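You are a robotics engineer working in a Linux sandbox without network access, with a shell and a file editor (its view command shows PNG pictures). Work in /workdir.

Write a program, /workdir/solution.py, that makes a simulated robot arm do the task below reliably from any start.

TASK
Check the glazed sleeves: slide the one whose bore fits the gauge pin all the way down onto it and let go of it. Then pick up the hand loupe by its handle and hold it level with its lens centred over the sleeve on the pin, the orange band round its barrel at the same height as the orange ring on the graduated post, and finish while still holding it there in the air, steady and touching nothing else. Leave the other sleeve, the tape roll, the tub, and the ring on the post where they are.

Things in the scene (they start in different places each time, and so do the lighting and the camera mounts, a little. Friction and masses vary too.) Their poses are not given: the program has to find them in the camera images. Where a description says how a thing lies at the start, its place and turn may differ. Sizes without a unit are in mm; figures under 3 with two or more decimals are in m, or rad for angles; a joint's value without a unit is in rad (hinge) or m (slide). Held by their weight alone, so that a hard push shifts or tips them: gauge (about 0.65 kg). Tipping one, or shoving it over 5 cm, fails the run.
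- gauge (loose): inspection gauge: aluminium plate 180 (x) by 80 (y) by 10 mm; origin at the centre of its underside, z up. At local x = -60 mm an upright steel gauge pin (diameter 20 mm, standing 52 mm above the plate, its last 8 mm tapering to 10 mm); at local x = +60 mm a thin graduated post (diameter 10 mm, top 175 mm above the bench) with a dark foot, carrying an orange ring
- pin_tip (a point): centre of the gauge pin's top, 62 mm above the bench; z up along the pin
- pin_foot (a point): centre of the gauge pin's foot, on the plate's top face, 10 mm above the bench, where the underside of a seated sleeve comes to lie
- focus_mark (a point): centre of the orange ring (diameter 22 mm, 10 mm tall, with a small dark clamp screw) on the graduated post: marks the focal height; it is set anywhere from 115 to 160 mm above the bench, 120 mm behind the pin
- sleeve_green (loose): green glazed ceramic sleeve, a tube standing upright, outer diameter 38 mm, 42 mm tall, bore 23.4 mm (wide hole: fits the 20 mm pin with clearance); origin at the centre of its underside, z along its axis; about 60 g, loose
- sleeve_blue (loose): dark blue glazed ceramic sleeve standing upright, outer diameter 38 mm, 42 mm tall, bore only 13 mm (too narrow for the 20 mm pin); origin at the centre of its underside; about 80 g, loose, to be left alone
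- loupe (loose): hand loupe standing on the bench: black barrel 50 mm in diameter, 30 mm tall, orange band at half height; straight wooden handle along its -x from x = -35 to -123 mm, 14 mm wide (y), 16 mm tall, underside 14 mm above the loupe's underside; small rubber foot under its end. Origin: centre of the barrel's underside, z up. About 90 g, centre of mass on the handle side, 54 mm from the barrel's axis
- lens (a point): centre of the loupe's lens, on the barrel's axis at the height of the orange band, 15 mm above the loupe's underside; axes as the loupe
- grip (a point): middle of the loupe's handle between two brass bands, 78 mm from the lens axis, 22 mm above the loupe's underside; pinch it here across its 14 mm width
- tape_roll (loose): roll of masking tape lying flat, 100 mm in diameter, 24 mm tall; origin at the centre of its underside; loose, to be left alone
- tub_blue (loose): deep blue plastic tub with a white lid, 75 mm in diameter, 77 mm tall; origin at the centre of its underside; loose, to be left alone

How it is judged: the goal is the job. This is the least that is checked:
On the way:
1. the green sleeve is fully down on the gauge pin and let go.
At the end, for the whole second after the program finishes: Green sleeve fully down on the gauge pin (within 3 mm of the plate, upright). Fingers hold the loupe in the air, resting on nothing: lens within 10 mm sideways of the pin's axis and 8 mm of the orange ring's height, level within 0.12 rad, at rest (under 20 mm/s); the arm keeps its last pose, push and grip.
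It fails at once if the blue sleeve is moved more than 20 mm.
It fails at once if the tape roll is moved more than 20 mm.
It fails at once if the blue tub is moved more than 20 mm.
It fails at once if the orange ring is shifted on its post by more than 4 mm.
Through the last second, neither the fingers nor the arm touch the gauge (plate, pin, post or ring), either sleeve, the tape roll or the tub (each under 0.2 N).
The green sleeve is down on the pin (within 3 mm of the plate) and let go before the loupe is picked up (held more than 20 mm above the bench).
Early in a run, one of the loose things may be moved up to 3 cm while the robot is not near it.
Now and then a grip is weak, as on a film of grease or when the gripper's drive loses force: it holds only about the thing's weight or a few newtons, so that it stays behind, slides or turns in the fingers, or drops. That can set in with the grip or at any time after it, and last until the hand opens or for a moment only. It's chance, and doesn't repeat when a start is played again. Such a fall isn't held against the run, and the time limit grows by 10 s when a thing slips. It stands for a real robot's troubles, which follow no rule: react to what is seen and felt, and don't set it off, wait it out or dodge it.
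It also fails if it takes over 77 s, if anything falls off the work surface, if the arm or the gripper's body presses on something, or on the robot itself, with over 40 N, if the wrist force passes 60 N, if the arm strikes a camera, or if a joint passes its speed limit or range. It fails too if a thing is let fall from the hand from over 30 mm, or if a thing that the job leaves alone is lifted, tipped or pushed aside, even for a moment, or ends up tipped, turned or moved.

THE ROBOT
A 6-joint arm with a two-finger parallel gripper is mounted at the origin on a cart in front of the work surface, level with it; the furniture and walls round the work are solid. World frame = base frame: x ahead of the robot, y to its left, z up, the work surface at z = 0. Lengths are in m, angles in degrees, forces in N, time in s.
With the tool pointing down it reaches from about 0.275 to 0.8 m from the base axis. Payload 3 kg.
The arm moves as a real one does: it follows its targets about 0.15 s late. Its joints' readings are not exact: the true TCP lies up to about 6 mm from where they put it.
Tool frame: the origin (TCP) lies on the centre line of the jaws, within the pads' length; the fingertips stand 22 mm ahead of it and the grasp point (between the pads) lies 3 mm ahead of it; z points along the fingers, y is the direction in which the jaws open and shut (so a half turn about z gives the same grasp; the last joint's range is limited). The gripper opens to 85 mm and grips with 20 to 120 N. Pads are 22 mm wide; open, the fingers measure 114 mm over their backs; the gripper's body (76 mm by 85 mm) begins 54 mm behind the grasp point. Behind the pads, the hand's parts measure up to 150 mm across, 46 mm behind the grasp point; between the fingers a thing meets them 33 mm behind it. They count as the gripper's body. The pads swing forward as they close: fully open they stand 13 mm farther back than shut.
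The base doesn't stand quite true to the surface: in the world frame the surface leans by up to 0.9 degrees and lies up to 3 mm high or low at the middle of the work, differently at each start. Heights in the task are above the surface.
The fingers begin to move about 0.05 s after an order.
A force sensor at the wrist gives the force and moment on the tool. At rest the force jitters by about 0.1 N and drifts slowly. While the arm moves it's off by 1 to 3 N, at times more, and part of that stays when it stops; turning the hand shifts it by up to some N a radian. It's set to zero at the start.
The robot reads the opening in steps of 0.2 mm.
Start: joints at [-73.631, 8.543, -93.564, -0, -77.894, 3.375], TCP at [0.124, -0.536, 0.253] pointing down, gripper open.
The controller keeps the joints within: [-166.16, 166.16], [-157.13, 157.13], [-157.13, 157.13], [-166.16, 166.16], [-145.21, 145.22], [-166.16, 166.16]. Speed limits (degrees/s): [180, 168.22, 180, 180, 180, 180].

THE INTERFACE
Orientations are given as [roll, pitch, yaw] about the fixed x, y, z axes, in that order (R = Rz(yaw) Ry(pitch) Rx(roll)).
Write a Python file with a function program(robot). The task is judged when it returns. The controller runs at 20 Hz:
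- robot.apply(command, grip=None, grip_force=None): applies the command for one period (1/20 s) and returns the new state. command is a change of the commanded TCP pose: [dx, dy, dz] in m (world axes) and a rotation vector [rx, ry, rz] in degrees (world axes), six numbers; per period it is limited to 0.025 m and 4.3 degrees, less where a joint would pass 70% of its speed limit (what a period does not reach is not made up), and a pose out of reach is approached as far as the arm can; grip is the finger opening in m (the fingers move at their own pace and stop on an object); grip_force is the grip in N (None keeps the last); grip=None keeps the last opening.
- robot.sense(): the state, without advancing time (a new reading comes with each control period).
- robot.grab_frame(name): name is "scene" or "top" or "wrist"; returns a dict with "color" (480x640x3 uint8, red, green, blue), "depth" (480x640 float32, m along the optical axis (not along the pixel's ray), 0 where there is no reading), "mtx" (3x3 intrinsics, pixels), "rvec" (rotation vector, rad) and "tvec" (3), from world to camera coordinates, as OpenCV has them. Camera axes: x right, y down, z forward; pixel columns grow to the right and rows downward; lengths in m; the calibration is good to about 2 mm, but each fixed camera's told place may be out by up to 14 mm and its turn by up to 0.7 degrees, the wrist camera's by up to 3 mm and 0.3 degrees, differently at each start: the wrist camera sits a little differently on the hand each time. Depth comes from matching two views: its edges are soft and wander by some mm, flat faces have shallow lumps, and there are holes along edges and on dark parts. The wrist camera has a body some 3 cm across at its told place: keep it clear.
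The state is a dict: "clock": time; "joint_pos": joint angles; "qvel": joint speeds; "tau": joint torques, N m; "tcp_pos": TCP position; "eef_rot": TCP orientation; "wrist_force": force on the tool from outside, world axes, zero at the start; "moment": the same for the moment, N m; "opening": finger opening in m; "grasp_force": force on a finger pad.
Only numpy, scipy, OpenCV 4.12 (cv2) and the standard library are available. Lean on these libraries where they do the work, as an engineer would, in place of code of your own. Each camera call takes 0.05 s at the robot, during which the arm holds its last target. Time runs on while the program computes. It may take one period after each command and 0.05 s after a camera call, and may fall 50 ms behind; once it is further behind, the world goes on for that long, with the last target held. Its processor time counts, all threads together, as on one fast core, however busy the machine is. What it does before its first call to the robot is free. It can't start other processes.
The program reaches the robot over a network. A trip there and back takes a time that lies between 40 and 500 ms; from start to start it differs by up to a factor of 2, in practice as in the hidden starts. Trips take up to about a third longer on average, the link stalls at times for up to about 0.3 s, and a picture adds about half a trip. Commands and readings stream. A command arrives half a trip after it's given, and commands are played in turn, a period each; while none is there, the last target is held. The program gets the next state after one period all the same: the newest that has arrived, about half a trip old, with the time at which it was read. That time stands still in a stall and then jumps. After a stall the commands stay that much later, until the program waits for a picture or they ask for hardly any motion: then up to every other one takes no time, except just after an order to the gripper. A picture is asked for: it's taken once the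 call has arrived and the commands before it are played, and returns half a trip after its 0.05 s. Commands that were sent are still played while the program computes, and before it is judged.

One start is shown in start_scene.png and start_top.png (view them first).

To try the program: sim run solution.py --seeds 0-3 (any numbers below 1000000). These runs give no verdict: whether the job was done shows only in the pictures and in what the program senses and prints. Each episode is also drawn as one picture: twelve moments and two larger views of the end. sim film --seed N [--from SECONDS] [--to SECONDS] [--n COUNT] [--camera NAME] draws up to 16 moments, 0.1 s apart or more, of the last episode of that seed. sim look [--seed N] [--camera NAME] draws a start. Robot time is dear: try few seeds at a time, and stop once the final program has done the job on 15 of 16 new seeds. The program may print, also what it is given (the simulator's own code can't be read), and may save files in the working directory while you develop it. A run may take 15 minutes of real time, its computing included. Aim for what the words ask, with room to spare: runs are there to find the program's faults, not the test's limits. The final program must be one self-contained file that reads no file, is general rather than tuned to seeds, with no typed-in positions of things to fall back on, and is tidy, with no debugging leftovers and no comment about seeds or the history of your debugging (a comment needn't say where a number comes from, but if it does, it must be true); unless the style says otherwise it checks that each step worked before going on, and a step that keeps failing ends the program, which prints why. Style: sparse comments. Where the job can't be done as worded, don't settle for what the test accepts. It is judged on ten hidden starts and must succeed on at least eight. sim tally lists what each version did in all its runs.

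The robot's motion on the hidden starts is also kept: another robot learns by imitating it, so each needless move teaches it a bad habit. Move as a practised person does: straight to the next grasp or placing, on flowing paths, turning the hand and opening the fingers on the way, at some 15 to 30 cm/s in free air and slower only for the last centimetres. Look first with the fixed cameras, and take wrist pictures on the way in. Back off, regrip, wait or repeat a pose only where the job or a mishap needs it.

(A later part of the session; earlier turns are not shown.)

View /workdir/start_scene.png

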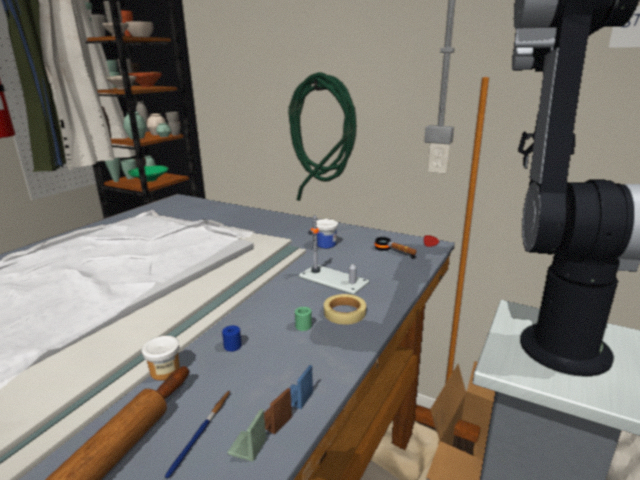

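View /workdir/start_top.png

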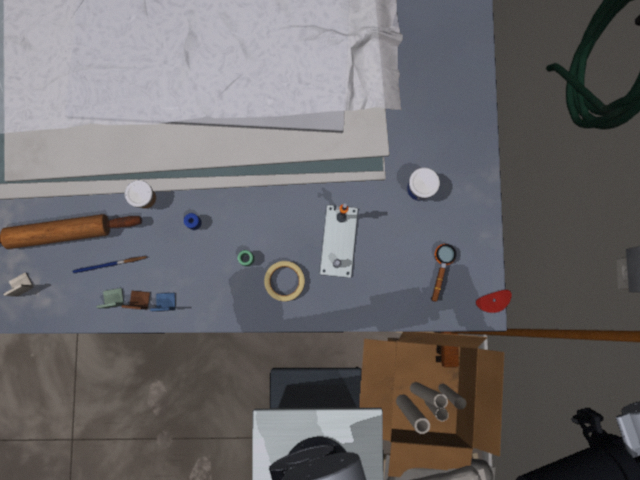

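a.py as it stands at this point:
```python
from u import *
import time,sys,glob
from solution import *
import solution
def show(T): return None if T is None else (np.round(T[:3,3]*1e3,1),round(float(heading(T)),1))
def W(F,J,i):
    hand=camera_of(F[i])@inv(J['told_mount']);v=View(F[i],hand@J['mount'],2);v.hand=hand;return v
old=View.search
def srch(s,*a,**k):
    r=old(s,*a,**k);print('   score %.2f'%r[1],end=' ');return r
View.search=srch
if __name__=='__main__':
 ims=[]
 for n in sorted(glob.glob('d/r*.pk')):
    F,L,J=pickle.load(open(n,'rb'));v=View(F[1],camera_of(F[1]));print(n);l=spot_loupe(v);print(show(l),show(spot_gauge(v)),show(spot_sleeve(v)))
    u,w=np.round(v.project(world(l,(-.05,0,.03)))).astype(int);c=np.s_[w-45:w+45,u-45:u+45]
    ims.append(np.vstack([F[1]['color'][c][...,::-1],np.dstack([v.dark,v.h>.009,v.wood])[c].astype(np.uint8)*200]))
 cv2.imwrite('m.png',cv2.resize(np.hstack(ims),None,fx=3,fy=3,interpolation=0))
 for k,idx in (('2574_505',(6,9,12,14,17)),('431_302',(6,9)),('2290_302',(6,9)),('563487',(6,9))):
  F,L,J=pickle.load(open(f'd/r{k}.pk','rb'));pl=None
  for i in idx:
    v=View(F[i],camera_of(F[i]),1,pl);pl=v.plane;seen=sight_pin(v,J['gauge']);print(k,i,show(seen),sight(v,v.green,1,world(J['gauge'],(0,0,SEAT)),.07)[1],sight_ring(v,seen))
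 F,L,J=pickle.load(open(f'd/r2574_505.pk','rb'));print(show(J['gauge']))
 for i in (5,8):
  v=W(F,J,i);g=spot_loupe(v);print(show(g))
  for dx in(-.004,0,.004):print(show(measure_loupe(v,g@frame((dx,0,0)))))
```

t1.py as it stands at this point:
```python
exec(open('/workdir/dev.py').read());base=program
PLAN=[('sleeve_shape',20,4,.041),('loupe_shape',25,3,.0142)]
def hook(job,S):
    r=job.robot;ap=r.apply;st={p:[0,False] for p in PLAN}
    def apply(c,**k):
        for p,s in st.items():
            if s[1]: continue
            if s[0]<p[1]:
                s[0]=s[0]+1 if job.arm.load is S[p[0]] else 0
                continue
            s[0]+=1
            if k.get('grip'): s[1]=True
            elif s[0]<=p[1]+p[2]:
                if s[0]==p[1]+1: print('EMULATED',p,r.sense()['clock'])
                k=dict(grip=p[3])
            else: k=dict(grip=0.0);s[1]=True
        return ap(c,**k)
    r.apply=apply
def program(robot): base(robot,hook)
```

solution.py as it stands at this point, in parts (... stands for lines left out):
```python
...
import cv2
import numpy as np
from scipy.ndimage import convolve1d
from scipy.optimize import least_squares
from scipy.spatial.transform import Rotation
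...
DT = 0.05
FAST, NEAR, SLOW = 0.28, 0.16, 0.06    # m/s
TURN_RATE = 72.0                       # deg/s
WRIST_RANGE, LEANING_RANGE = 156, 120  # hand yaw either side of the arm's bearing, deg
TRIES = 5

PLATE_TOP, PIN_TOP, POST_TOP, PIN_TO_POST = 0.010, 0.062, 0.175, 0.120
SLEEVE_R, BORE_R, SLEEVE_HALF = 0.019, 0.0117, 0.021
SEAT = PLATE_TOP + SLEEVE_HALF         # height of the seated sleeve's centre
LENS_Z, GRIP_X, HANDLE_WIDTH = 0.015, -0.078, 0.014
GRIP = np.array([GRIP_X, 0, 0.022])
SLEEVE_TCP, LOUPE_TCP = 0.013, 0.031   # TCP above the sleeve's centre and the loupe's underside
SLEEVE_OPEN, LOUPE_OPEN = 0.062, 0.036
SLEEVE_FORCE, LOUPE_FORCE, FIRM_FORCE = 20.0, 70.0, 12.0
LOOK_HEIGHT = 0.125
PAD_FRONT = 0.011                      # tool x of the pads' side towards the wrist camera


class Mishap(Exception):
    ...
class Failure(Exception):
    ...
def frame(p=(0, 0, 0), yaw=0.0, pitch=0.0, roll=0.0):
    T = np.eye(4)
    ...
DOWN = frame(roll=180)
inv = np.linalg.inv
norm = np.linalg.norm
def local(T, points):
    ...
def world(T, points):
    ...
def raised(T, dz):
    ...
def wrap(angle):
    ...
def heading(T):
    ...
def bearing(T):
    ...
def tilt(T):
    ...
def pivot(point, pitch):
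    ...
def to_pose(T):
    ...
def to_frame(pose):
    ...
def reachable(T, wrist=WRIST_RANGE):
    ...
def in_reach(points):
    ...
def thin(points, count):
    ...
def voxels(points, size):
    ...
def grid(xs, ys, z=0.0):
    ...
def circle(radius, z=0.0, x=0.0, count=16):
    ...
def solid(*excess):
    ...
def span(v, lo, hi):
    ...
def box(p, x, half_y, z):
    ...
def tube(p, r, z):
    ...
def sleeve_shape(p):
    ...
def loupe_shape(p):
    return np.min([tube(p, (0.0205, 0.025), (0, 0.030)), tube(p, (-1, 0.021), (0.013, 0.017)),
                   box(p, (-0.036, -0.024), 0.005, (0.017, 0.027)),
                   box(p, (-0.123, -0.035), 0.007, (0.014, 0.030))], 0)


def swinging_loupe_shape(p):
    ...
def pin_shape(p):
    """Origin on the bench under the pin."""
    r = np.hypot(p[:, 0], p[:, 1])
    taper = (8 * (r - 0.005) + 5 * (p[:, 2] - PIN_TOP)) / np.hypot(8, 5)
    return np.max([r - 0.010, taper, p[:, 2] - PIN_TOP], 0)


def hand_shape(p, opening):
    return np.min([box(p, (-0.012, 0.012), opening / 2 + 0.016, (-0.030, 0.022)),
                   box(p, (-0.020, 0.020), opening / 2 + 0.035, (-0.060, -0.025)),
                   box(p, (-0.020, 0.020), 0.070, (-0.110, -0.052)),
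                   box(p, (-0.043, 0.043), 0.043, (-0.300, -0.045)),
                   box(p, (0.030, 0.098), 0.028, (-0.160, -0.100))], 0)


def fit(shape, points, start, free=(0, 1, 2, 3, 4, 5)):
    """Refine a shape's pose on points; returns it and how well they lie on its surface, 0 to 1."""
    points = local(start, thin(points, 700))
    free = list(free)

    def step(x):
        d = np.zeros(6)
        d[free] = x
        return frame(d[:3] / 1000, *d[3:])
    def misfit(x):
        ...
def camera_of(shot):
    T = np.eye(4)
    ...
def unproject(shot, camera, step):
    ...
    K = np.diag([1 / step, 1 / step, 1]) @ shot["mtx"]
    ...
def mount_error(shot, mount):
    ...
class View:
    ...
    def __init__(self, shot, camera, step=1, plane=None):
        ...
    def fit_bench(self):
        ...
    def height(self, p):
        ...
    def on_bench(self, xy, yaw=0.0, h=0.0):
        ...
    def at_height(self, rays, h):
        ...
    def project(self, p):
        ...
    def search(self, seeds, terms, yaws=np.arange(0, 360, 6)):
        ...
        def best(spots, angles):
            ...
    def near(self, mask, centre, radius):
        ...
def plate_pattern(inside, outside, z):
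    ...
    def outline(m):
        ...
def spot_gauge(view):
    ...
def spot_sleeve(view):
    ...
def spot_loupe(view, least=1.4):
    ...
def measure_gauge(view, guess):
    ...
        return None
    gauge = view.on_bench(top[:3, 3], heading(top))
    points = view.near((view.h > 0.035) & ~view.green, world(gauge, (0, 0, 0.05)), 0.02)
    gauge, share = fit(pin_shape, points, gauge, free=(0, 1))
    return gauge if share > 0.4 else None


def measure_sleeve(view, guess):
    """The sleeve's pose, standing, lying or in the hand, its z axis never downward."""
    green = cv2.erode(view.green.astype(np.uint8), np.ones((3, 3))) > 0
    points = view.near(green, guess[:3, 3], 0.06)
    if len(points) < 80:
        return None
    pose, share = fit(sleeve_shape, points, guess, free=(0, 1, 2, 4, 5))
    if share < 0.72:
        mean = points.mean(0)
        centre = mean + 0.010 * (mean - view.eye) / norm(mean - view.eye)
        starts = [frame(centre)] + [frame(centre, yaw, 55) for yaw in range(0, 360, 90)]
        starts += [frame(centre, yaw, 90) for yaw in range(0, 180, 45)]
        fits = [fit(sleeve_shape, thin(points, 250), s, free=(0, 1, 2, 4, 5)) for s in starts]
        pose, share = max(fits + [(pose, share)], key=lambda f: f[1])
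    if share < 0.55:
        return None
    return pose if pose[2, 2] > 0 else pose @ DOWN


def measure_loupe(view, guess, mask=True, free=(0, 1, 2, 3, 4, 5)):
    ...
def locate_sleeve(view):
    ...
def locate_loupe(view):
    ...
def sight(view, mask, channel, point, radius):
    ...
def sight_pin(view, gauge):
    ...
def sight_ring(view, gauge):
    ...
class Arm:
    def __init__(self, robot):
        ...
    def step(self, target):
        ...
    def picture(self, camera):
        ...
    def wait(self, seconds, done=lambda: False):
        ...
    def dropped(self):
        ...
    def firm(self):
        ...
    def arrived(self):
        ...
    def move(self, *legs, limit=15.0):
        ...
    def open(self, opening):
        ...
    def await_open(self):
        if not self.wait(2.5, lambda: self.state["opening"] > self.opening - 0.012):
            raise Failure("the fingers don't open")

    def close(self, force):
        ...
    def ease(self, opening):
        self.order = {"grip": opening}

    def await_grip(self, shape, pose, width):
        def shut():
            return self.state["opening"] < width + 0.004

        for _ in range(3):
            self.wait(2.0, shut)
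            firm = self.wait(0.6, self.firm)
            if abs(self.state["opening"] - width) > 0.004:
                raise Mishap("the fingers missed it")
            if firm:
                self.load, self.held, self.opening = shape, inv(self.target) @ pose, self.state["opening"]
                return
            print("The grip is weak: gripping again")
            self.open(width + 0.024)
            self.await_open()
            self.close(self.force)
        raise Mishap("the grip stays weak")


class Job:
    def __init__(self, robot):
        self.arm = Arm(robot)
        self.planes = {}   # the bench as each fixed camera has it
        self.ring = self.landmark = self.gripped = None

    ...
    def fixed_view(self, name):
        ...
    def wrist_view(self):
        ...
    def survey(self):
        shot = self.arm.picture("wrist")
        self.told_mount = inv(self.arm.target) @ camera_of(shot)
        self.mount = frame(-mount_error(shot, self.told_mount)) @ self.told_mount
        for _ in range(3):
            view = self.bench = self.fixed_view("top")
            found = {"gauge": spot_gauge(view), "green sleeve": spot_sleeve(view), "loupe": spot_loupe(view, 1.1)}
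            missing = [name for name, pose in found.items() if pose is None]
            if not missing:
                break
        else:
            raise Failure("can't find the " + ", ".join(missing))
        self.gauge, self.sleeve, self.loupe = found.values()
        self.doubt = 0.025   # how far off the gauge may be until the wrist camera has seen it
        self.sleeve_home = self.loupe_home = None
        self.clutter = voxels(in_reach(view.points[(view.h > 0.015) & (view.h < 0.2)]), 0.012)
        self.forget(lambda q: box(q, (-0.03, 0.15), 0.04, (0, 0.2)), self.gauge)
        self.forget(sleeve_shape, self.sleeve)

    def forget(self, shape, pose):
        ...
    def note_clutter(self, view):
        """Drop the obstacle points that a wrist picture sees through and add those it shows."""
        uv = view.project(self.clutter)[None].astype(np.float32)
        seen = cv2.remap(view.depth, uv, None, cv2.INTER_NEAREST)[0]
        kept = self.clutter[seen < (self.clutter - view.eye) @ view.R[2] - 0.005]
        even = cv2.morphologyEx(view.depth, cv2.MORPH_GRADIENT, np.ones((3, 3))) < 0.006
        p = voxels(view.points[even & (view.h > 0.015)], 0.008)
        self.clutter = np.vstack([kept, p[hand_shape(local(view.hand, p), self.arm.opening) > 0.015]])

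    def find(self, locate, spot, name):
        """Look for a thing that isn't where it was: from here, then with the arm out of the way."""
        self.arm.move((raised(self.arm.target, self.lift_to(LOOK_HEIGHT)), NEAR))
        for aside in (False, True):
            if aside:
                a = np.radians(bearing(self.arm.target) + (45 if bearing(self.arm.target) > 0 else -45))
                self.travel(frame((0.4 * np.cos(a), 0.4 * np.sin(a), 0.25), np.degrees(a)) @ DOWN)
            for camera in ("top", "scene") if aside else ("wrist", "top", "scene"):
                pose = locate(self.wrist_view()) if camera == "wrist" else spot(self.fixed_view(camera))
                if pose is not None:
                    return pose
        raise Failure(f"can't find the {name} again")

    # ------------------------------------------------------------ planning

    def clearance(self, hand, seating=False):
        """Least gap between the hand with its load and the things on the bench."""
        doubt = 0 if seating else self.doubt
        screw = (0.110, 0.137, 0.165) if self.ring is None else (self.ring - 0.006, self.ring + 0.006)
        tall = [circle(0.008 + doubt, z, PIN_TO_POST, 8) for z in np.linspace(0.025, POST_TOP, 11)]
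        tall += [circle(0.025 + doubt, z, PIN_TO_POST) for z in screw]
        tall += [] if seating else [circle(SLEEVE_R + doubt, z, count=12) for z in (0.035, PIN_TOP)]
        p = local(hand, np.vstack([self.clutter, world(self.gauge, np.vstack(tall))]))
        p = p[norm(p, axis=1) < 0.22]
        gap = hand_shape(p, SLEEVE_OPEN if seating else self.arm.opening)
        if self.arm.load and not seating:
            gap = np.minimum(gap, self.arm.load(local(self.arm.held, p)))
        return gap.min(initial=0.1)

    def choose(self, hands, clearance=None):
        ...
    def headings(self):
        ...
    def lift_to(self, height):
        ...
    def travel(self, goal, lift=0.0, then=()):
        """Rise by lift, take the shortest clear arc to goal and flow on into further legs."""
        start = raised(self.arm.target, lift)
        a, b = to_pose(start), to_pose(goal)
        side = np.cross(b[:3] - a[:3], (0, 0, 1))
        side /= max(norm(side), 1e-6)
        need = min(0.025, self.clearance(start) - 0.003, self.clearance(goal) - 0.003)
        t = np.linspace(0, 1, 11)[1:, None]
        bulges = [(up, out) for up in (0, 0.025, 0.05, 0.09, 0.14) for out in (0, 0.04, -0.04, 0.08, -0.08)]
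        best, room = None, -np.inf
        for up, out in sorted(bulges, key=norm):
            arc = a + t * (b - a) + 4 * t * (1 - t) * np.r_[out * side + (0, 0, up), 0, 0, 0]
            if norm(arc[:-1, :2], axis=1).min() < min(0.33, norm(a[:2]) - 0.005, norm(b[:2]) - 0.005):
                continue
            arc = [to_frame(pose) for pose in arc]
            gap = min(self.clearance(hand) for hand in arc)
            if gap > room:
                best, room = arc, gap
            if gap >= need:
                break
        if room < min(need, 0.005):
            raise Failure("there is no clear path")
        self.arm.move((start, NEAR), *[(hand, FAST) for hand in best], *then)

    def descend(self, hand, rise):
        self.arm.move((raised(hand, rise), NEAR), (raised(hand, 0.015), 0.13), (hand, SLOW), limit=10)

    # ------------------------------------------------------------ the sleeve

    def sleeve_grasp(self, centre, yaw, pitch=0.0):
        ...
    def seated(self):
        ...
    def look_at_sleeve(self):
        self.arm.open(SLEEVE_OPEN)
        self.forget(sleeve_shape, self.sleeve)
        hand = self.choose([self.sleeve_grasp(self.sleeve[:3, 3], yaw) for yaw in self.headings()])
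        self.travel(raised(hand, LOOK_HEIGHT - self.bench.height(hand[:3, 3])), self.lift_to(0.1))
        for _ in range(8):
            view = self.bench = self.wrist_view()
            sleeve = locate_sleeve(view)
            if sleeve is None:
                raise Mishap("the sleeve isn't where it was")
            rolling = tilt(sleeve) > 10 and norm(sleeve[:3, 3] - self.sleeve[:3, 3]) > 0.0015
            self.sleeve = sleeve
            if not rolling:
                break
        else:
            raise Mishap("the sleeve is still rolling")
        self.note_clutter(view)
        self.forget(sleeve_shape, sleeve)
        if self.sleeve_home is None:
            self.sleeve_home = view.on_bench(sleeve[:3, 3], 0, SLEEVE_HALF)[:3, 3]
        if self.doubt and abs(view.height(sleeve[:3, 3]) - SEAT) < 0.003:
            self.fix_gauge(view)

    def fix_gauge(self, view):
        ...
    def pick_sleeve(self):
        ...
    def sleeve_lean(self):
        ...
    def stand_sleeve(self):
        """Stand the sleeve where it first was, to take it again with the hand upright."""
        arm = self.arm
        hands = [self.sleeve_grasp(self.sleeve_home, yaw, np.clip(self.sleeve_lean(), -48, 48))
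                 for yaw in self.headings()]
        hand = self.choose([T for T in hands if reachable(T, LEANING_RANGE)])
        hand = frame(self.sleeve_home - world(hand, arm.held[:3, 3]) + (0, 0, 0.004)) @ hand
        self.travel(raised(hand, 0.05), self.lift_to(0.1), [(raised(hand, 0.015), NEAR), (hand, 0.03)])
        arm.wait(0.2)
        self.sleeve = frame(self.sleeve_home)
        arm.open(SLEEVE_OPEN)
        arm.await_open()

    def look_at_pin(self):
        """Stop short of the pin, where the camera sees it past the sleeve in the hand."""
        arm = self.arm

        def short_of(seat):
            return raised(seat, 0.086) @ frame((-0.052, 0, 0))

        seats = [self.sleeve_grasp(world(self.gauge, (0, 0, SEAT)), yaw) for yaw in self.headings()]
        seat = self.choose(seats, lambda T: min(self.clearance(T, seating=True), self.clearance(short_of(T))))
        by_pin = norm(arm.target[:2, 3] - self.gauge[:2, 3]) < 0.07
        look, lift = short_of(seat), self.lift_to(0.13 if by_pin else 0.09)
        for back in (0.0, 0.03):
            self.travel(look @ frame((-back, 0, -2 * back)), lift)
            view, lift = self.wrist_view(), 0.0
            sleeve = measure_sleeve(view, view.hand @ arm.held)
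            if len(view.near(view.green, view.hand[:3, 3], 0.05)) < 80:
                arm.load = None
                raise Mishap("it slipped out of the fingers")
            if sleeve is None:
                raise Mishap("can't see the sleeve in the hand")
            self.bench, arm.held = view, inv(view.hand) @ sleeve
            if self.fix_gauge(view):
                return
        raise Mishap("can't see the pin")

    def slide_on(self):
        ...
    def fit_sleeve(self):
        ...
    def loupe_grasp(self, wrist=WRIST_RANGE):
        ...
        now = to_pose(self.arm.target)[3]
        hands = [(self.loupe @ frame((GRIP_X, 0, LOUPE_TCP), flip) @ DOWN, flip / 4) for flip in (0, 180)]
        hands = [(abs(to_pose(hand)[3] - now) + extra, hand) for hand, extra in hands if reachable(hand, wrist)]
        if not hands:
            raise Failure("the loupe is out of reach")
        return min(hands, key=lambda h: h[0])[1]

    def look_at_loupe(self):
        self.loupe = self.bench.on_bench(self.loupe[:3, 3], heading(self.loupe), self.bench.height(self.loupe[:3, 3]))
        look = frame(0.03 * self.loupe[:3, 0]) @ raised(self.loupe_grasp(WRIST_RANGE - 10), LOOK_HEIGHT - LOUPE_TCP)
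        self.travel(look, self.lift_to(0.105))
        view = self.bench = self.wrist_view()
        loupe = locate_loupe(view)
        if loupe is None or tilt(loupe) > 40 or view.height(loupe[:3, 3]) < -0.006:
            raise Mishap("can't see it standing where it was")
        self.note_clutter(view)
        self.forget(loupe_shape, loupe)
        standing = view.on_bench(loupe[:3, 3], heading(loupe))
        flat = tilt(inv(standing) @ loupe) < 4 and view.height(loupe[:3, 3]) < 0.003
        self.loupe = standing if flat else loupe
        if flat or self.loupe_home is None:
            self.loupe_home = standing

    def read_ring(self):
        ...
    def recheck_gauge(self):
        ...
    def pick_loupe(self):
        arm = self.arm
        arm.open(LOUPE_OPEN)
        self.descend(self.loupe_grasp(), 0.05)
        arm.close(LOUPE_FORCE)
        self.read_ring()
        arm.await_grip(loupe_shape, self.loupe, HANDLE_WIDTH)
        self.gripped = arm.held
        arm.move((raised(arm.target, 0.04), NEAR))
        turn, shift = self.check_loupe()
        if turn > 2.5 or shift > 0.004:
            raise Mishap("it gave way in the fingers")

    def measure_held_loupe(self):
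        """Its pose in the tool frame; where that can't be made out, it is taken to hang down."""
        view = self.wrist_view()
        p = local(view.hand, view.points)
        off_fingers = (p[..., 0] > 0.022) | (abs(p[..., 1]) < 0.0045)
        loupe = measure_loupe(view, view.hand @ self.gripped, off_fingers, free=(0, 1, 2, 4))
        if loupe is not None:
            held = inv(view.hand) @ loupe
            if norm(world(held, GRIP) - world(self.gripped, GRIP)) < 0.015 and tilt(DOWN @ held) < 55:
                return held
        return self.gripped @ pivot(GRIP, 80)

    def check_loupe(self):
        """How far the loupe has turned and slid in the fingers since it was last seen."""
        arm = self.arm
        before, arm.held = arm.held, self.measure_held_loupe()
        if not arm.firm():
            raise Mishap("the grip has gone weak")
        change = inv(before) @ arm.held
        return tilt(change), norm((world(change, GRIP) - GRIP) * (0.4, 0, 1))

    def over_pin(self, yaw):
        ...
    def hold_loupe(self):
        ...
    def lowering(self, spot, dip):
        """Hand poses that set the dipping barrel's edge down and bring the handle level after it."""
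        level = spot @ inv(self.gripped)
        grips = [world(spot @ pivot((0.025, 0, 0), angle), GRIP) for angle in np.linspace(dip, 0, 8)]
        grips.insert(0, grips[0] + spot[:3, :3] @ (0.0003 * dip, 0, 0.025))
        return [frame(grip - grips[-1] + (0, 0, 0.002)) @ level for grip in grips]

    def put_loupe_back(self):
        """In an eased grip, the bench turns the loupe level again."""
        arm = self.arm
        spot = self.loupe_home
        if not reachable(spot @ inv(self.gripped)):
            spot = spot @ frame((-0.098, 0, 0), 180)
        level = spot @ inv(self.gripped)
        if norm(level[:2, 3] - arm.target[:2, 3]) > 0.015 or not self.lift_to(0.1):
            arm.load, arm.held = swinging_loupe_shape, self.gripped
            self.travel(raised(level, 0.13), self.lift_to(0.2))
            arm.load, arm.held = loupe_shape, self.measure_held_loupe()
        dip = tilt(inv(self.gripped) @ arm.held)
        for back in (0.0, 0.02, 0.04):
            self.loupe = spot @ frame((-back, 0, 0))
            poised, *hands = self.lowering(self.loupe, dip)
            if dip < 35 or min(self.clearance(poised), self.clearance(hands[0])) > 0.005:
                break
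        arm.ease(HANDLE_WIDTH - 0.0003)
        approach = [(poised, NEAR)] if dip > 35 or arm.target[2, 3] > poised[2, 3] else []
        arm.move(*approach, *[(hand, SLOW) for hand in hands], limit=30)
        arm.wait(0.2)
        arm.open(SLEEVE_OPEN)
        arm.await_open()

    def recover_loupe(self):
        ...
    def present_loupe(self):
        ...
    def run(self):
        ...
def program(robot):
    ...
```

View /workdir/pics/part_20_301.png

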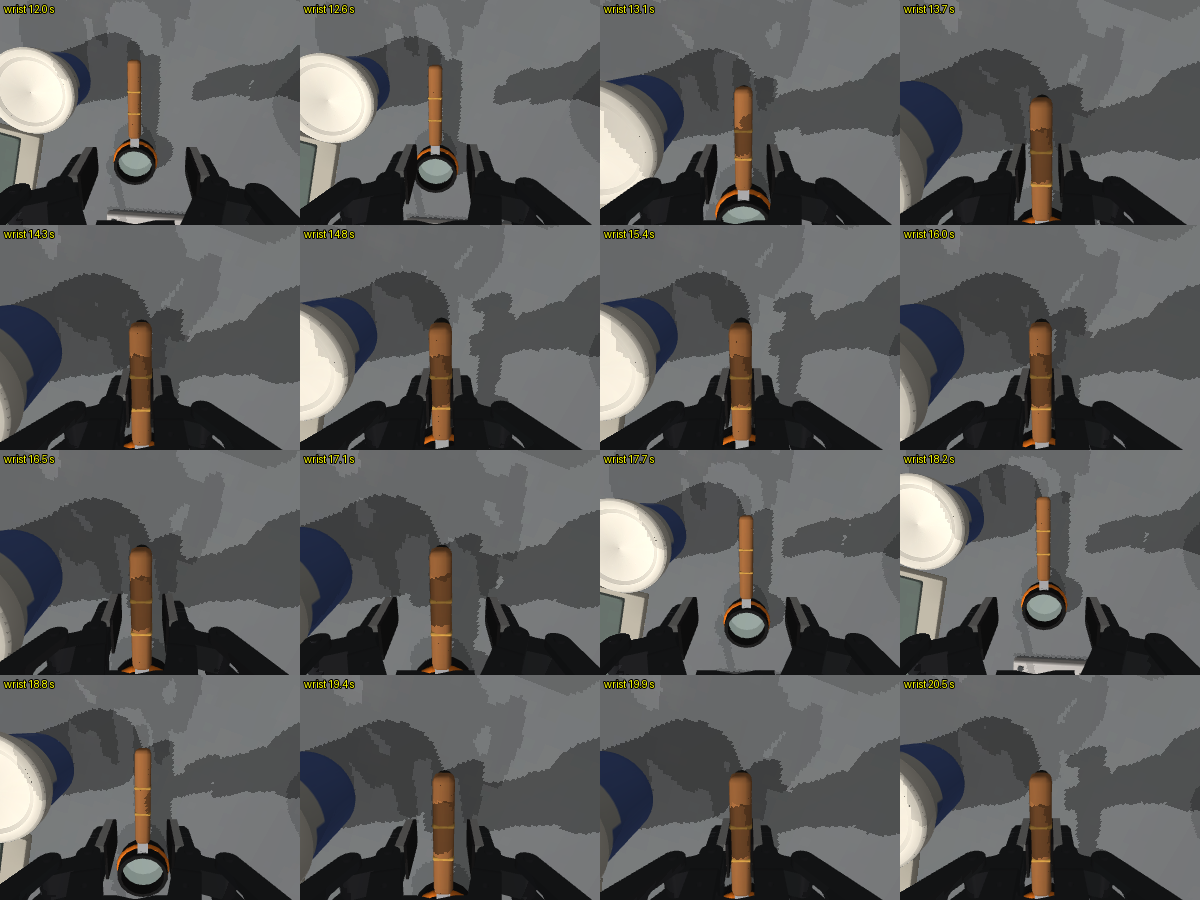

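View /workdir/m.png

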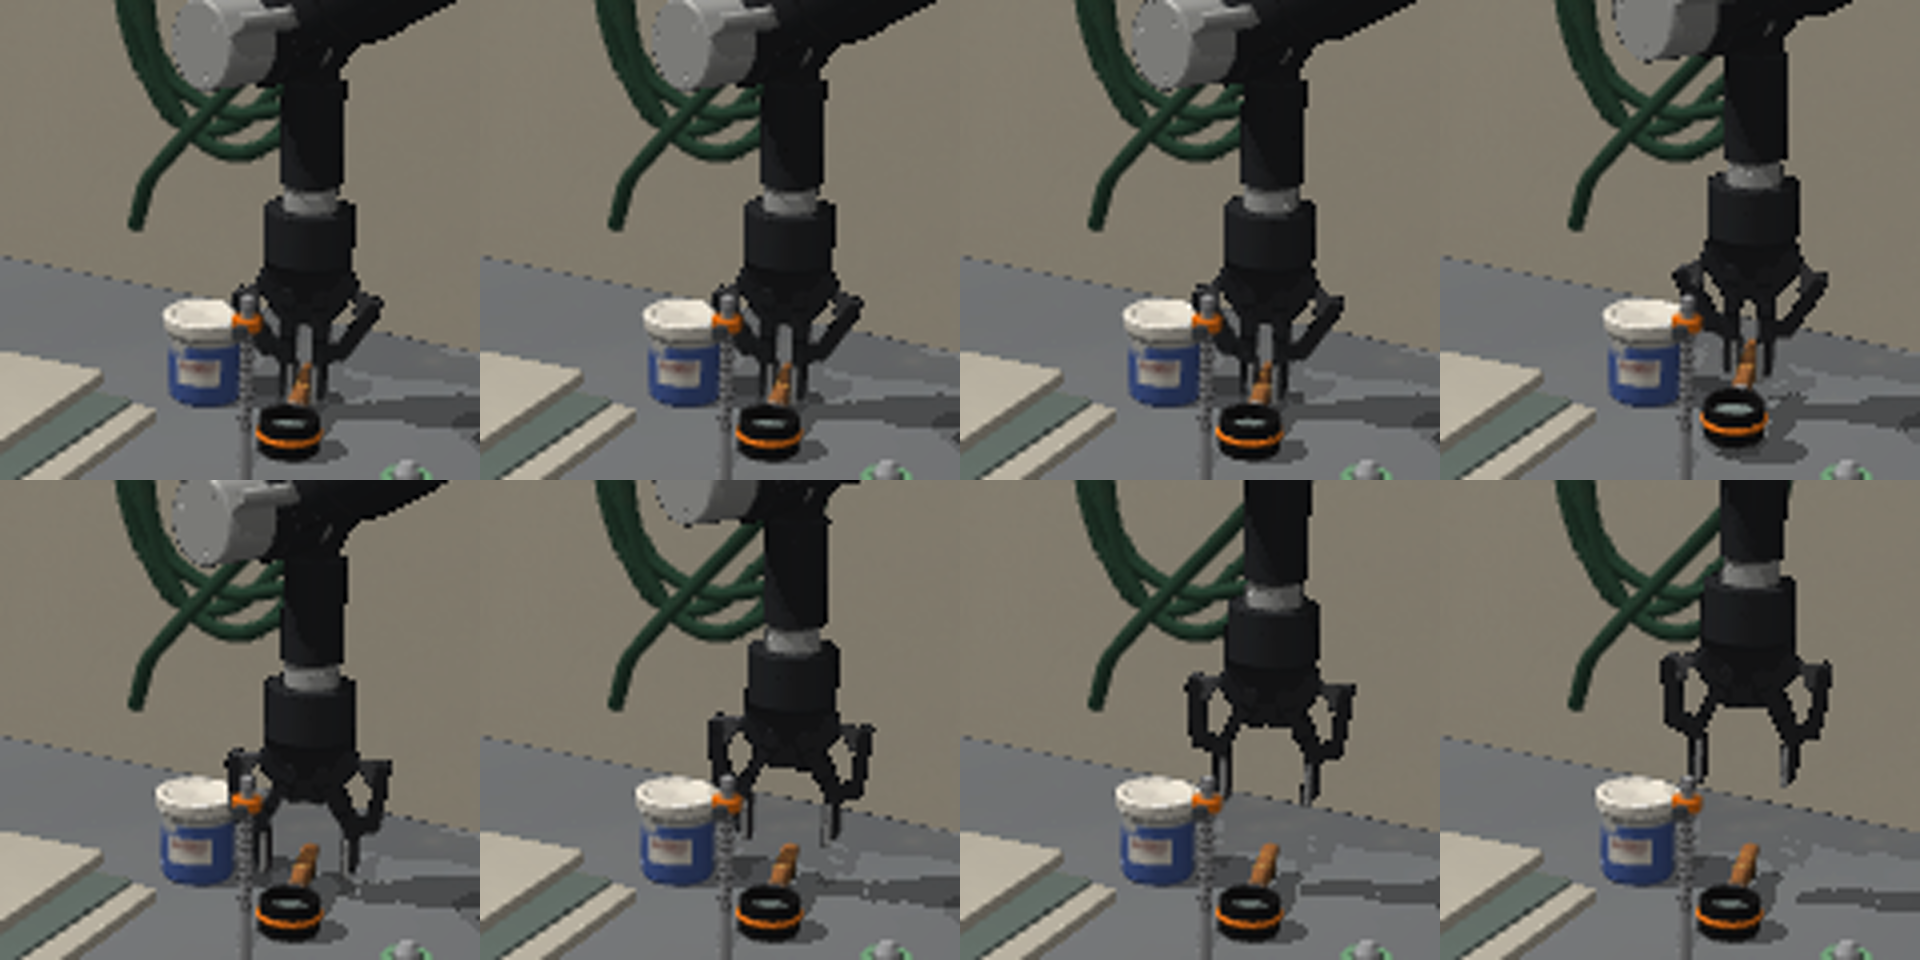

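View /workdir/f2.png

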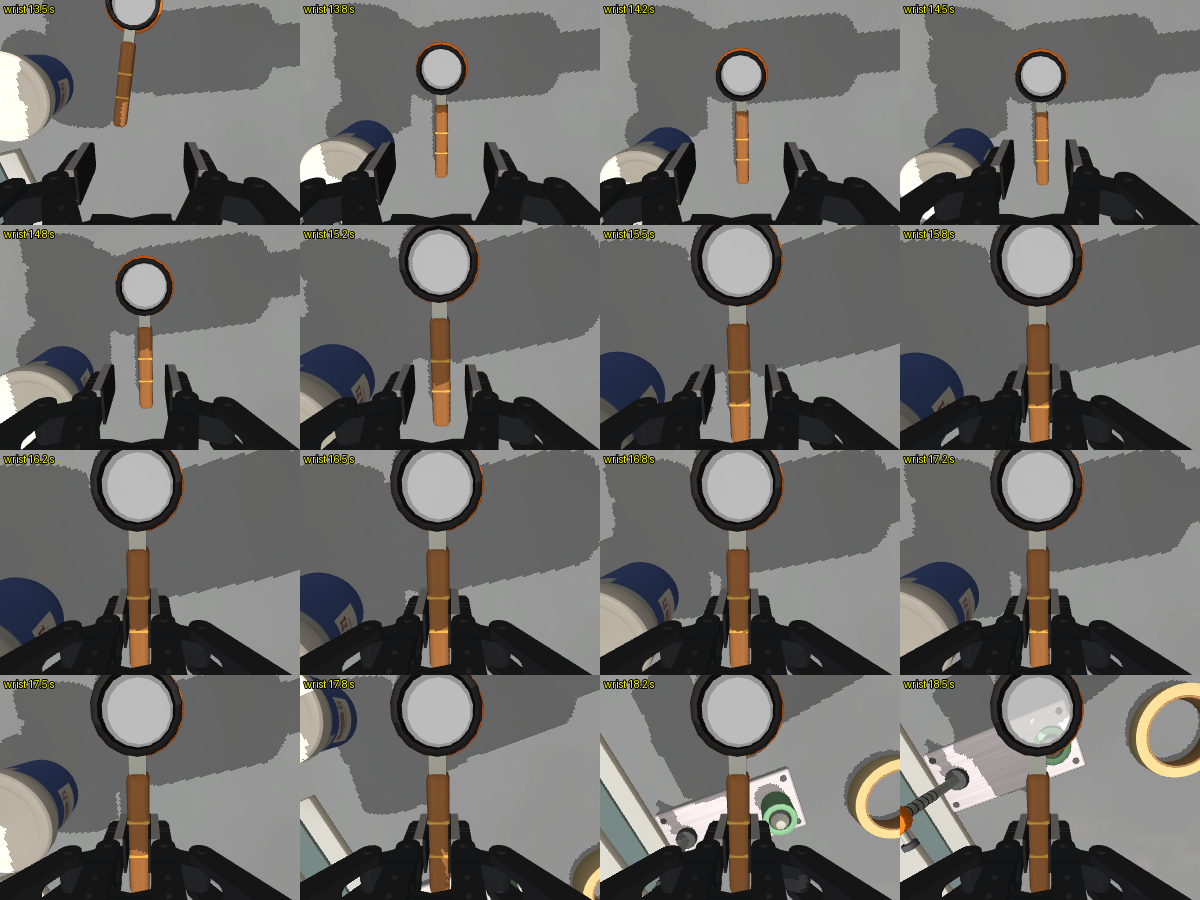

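```bash
cd /workdir; cp solution.py v12.py; python3 - <<'E'
exec(open('ed.py').read())
between("def hand_shape","def fit(",'''def hand_shape(p, opening):
    half = opening / 2
    joint = np.interp(opening, (0, 0.036, 0.062, 0.085), (-0.014, -0.021, -0.030, -0.043))
    links = np.interp(p[:, 2], (-0.072, joint, joint + 0.006, joint + 0.020),
                      (max(0.069, half + 0.033), half + 0.033, half + 0.033, half + 0.016))
    return np.min([box(p, (-0.014, 0.014), links, (-0.110, 0.022)),
                   box(p, (-0.020, 0.020), half + 0.016, (-0.090, -0.020)),
                   box(p, (-0.043, 0.043), 0.043, (-0.300, -0.050)),
                   box(p, (0.030, 0.098), 0.028, (-0.160, -0.100))], 0)


''')
rep("SLEEVE_OPEN, LOUPE_OPEN = 0.062, 0.036","SLEEVE_OPEN, LOUPE_OPEN, TIGHT_OPEN = 0.062, 0.036, 0.026")
rep("SEAT = PLATE_TOP","TUB_R, TUB_TOP = 0.0375, 0.077\nSEAT = PLATE_TOP")
rep('''def measure_sleeve(''','''def measure_tub(view):
    """The tub from its lid's rim, of which the fingers or the picture's edge may hide a part."""
    lid = abs(view.h - TUB_TOP + 0.002) < 0.005
    lid = cv2.morphologyEx(lid.astype(np.uint8), cv2.MORPH_OPEN, np.ones((5, 5))) > 0
    if lid.sum() < 400:
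        return None
    low = view.valid & (view.h < TUB_TOP - 0.011)
    seeds = (voxels(view.at_height(view.rays[lid], TUB_TOP - 0.002), 0.01)[:, None] + circle(0.02, count=6))
    inner, outer = circle(TUB_R - 0.003, count=48), circle(TUB_R + 0.002, count=48)
    top, score = view.search(seeds.reshape(-1, 3), [(lid, inner, 1), (low, inner, -2), (lid, outer, -2)], [0])
    return view.on_bench(top[:3, 3]) if score > 0.15 else None


def measure_sleeve(''')
rep('''self.state["opening"] > self.opening - 0.012''','''self.state["opening"] > self.opening - 0.007''')
rep('''        for _ in range(3):
            self.wait(2.0, shut)''','''        wide = self.opening
        for _ in range(3):
            self.wait(2.0, shut)''')
rep("self.open(width + 0.024)","self.open(wide)")
rep('''        self.clutter = np.vstack([kept, p[hand_shape(local(view.hand, p), self.arm.opening) > 0.015]])
''','''        self.clutter = np.vstack([kept, p[hand_shape(local(view.hand, p), self.arm.opening) > 0.015]])
        tub = measure_tub(view)
        if tub is not None:
            self.forget(lambda q: tube(q, (-1, TUB_R + 0.015), (0, TUB_TOP)), tub)
            wall = [circle(TUB_R, z, count=48) for z in np.linspace(0.02, TUB_TOP, 5)]
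            self.clutter = np.vstack([self.clutter, world(tub, np.vstack(wall))])
''')
rep('''        self.arm.move((raised(self.arm.target, self.lift_to(LOOK_HEIGHT)), NEAR))
        for aside''','''        self.withdraw(LOOK_HEIGHT)
        self.arm.await_open()
        for aside''')
rep('''    def descend(self''','''    def withdraw(self, height):
        """Rise clear of the things around before the fingers open wide."""
        self.arm.move((raised(self.arm.target, self.lift_to(height)), NEAR))
        self.arm.open(SLEEVE_OPEN)

    def descend(self''')
rep("def clearance(self, hand, seating=False):","def clearance(self, hand, opening=None, seating=False):")
rep("hand_shape(p, SLEEVE_OPEN if seating else self.arm.opening)","hand_shape(p, opening or self.arm.opening)")
rep("self.clearance(T, seating=True)","self.clearance(T, SLEEVE_OPEN, seating=True)")
rep('''        seat = self.choose(seats, lambda T: min(self.clearance(T, SLEEVE_OPEN, seating=True), self.clearance(short_of(T))))
''','''        seat = self.choose(seats, lambda T: min(self.clearance(T, SLEEVE_OPEN, seating=True),
                                                self.clearance(short_of(T))))
''')
rep('''        start = raised(self.arm.target, lift)
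''','''        starts = [raised(self.arm.target, lift + more) for more in (0, 0.025, 0.05)]
        start = next((T for T in starts if self.clearance(T) > 0.02), starts[0])
''')
rep('''        arm.open(LOUPE_OPEN)
        self.descend(self.loupe_grasp(), 0.05)
''','''        hand, self.opening = self.roomy_grasp()
        self.pinch = np.array([local(self.loupe, hand[:3, 3])[0], 0, GRIP[2]])
        arm.open(self.opening)
        self.descend(hand, 0.07 if self.opening == TIGHT_OPEN else 0.05)
''')
rep('''    def look_at_loupe(''','''    def roomy_grasp(self):
        """Close by the tub, pinch higher, with the fingers narrower and farther along the handle."""
        hand = self.loupe_grasp()
        grasps = [(hand, LOUPE_OPEN)]
        grasps += [(frame(self.loupe[:3, :3] @ (dx, 0, 0.006)) @ hand, TIGHT_OPEN)
                   for dx in (0, 0.012, -0.012, 0.024, -0.024)]
        return max(grasps, key=lambda grasp: min(self.clearance(*grasp), 0.010))

    def look_at_loupe(''')
rep("norm(world(held, GRIP) - world(self.gripped, GRIP)) < 0.015 and tilt(DOWN @ held) < 55:","norm(world(held, self.pinch) - world(self.gripped, self.pinch)) < 0.015 and tilt(DOWN @ held) < 55:")
rep("self.gripped @ pivot(GRIP, 80)","self.gripped @ pivot(self.pinch, 80)")
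rep("(world(change, GRIP) - GRIP)","(world(change, self.pinch) - self.pinch)")
rep("angle), GRIP) for angle","angle), self.pinch) for angle")
rep('''        arm.move(*approach, *[(hand, SLOW) for hand in hands], limit=30)
        arm.wait(0.2)
        arm.open(SLEEVE_OPEN)
        arm.await_open()
''','''        arm.move(*approach, *[(hand, SLOW) for hand in hands], limit=30)
        arm.wait(0.2)
        arm.open(self.opening)
        arm.await_open()
        self.withdraw(0.11)
''')
rep('''        arm.open(SLEEVE_OPEN)
        arm.await_open()
        self.loupe = self.find''','''        arm.open(self.opening)
        arm.await_open()
        self.loupe = self.find''')
rep('''        self.ring = self.landmark = self.gripped = None
''','''        self.ring = self.landmark = None
        self.gripped = self.pinch = None   # the loupe as it was taken, and the point on it between the pads
        self.opening = LOUPE_OPEN
''')
s=s.replace("hand, self.opening = self.roomy","hand, self.loupe_open = self.roomy").replace("arm.open(self.opening)","arm.open(self.loupe_open)").replace("0.07 if self.opening ==","0.07 if self.loupe_open ==").replace("        self.opening = LOUPE_OPEN","        self.loupe_open = LOUPE_OPEN")
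rep("tube(p, (-1, 0.021), (0.013, 0.017))","tube(p, (-1, 0.021), (0.013, 0.017))")
save()
E
cat > a4.py <<'E'
from a import *
T=[]
for n in sorted(glob.glob('d/r*_*.pk')):
  F,L,J=pickle.load(open(n,'rb'))
  if len(F)<9: continue
  i=[i for i,f in enumerate(F) if f['name']=='scene' and f['s']['opening']<.035][0]-1
  v=W(F,J,i);t=time.time();tub=measure_tub(v);print(n,show(tub),time.time()-t)
  im=F[i]['color'][::2,::2,::-1].copy()
  if tub is not None:
    for p in v.project(world(tub,circle(TUB_R,TUB_TOP-.002,count=48))): cv2.circle(im,tuple(np.round(p).astype(int).tolist()),1,(0,0,255),-1)
  T.append(im)
while len(T)%5:T.append(T[0]*0)
cv2.imwrite('m.png',np.vstack([np.hstack(T[i:i+5]) for i in range(0,len(T),5)]))
E
cat > t5.py <<'E'
exec(open('/workdir/dev.py').read());base=program
def hook(job,S):
    o=job.roomy_grasp
    def g():
        r=o();h=job.loupe_grasp();print('clear 62/36',job.clearance(h,.062),job.clearance(h,.036),'chosen',S['local'](job.loupe,r[0][:3,3]),r[1],job.clearance(*r));return r
    job.roomy_grasp=g
def program(robot): base(robot,hook)
E
sim run t5.py --seeds 301,308; python3 a4.py; sim tally | tail -1
```

View /workdir/m.png

```text
seed 301: ran (19.26 s, 0.36 s of it while the program computed)
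  peaks (forces smoothed over 0.04 s; joint_speed as a share of its limit): {'wrist_N': 13.32, 'joint_speed': 0.28}
  printed:
    clear 62/36 -0.01167016176791698 -0.007398188468878281 chosen [-0.054 -0.     0.037] 0.026 0.006953883722969082
    done at 16.475
    log 4648_290
    ring 155.0 band du 1.9 dv 0.8 tilt 0.1 | flipped mount [0.8026 0.1427] turned 7 path 1.88
seed 308: ran (33.67 s, 0.84 s of it while the program computed)
  peaks (forces smoothed over 0.04 s; joint_speed as a share of its limit): {'wrist_N': 19.47, 'joint_speed': 0.26}
  printed:
    clear 62/36 -0.01355594608503751 -0.009446209377667464 chosen [-0.054  0.     0.037] 0.026 0.0016208146218635669
    Loupe: it gave way in the fingers
    clear 62/36 -0.012620960538649043 -0.00796590703794156 chosen [-0.054  0.     0.037] 0.026 0.0031702010430686954
    Loupe: the grip has gone weak
    clear 62/36 -0.009109999074814912 -0.004472093351032769 chosen [-0.054  0.     0.037] 0.026 0.006948514564764158
    done at 30.7167
    log 4237_517
    ring 125.0 band du 0.5 dv 0.2 tilt 0.1 | through lens dx 0.6 dy 0.4 (r 18.6) h 125.8 mount [-2.8135  1.5006] turned 34 path 2.73
seed 301 drawn, picture: /workdir/pics/film_55_301.png
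seed 308 drawn, picture: /workdir/pics/film_55_308.png
2 run
d/r1127_297.pk None 0.0004622936248779297
d/r1574_339.pk None 0.0003788471221923828
d/r2290_302.pk None 0.00029730796813964844
d/r2290_401.pk None 0.00039005279541015625
d/r2290_499.pk None 0.0002777576446533203
d/r2574_505.pk None 0.0003895759582519531
d/r2610_310.pk None 0.0002684593200683594
d/r3203_335.pk None 0.000308990478515625
d/r3203_616.pk None 0.0002791881561279297
d/r3355_668.pk None 0.0002758502960205078
   score 0.52 d/r3487_576.pk (array([ 722.2, -232.3,   -6.7]), 0.0) 0.010088443756103516
   score 0.36 d/r4237_517.pk (array([ 663.3, -244.8,   -4.6]), -0.0) 0.0072896480560302734
d/r431_302.pk None 0.0003898143768310547
d/r431_505.pk None 0.0003750324249267578
   score 0.61 d/r438_298.pk (array([ 726.5, -241.5,   -5.3]), 0.0) 0.010673284530639648
   score 0.74 d/r4648_290.pk (array([ 717.7, -251. ,   -9.6]), 0.0) 0.010141611099243164
   score 0.74 d/r7407_320.pk (array([ 700.5, -243.3,  -10.5]), 0.0) 0.012452125549316406
d/r8172_318.pk None 0.00032901763916015625
d/r8172_726.pk None 0.0003857612609863281
d/r8180_326.pk None 0.000278472900390625
d/r83_443.pk None 0.0003857612609863281
The program as it stands hasn't run.
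```

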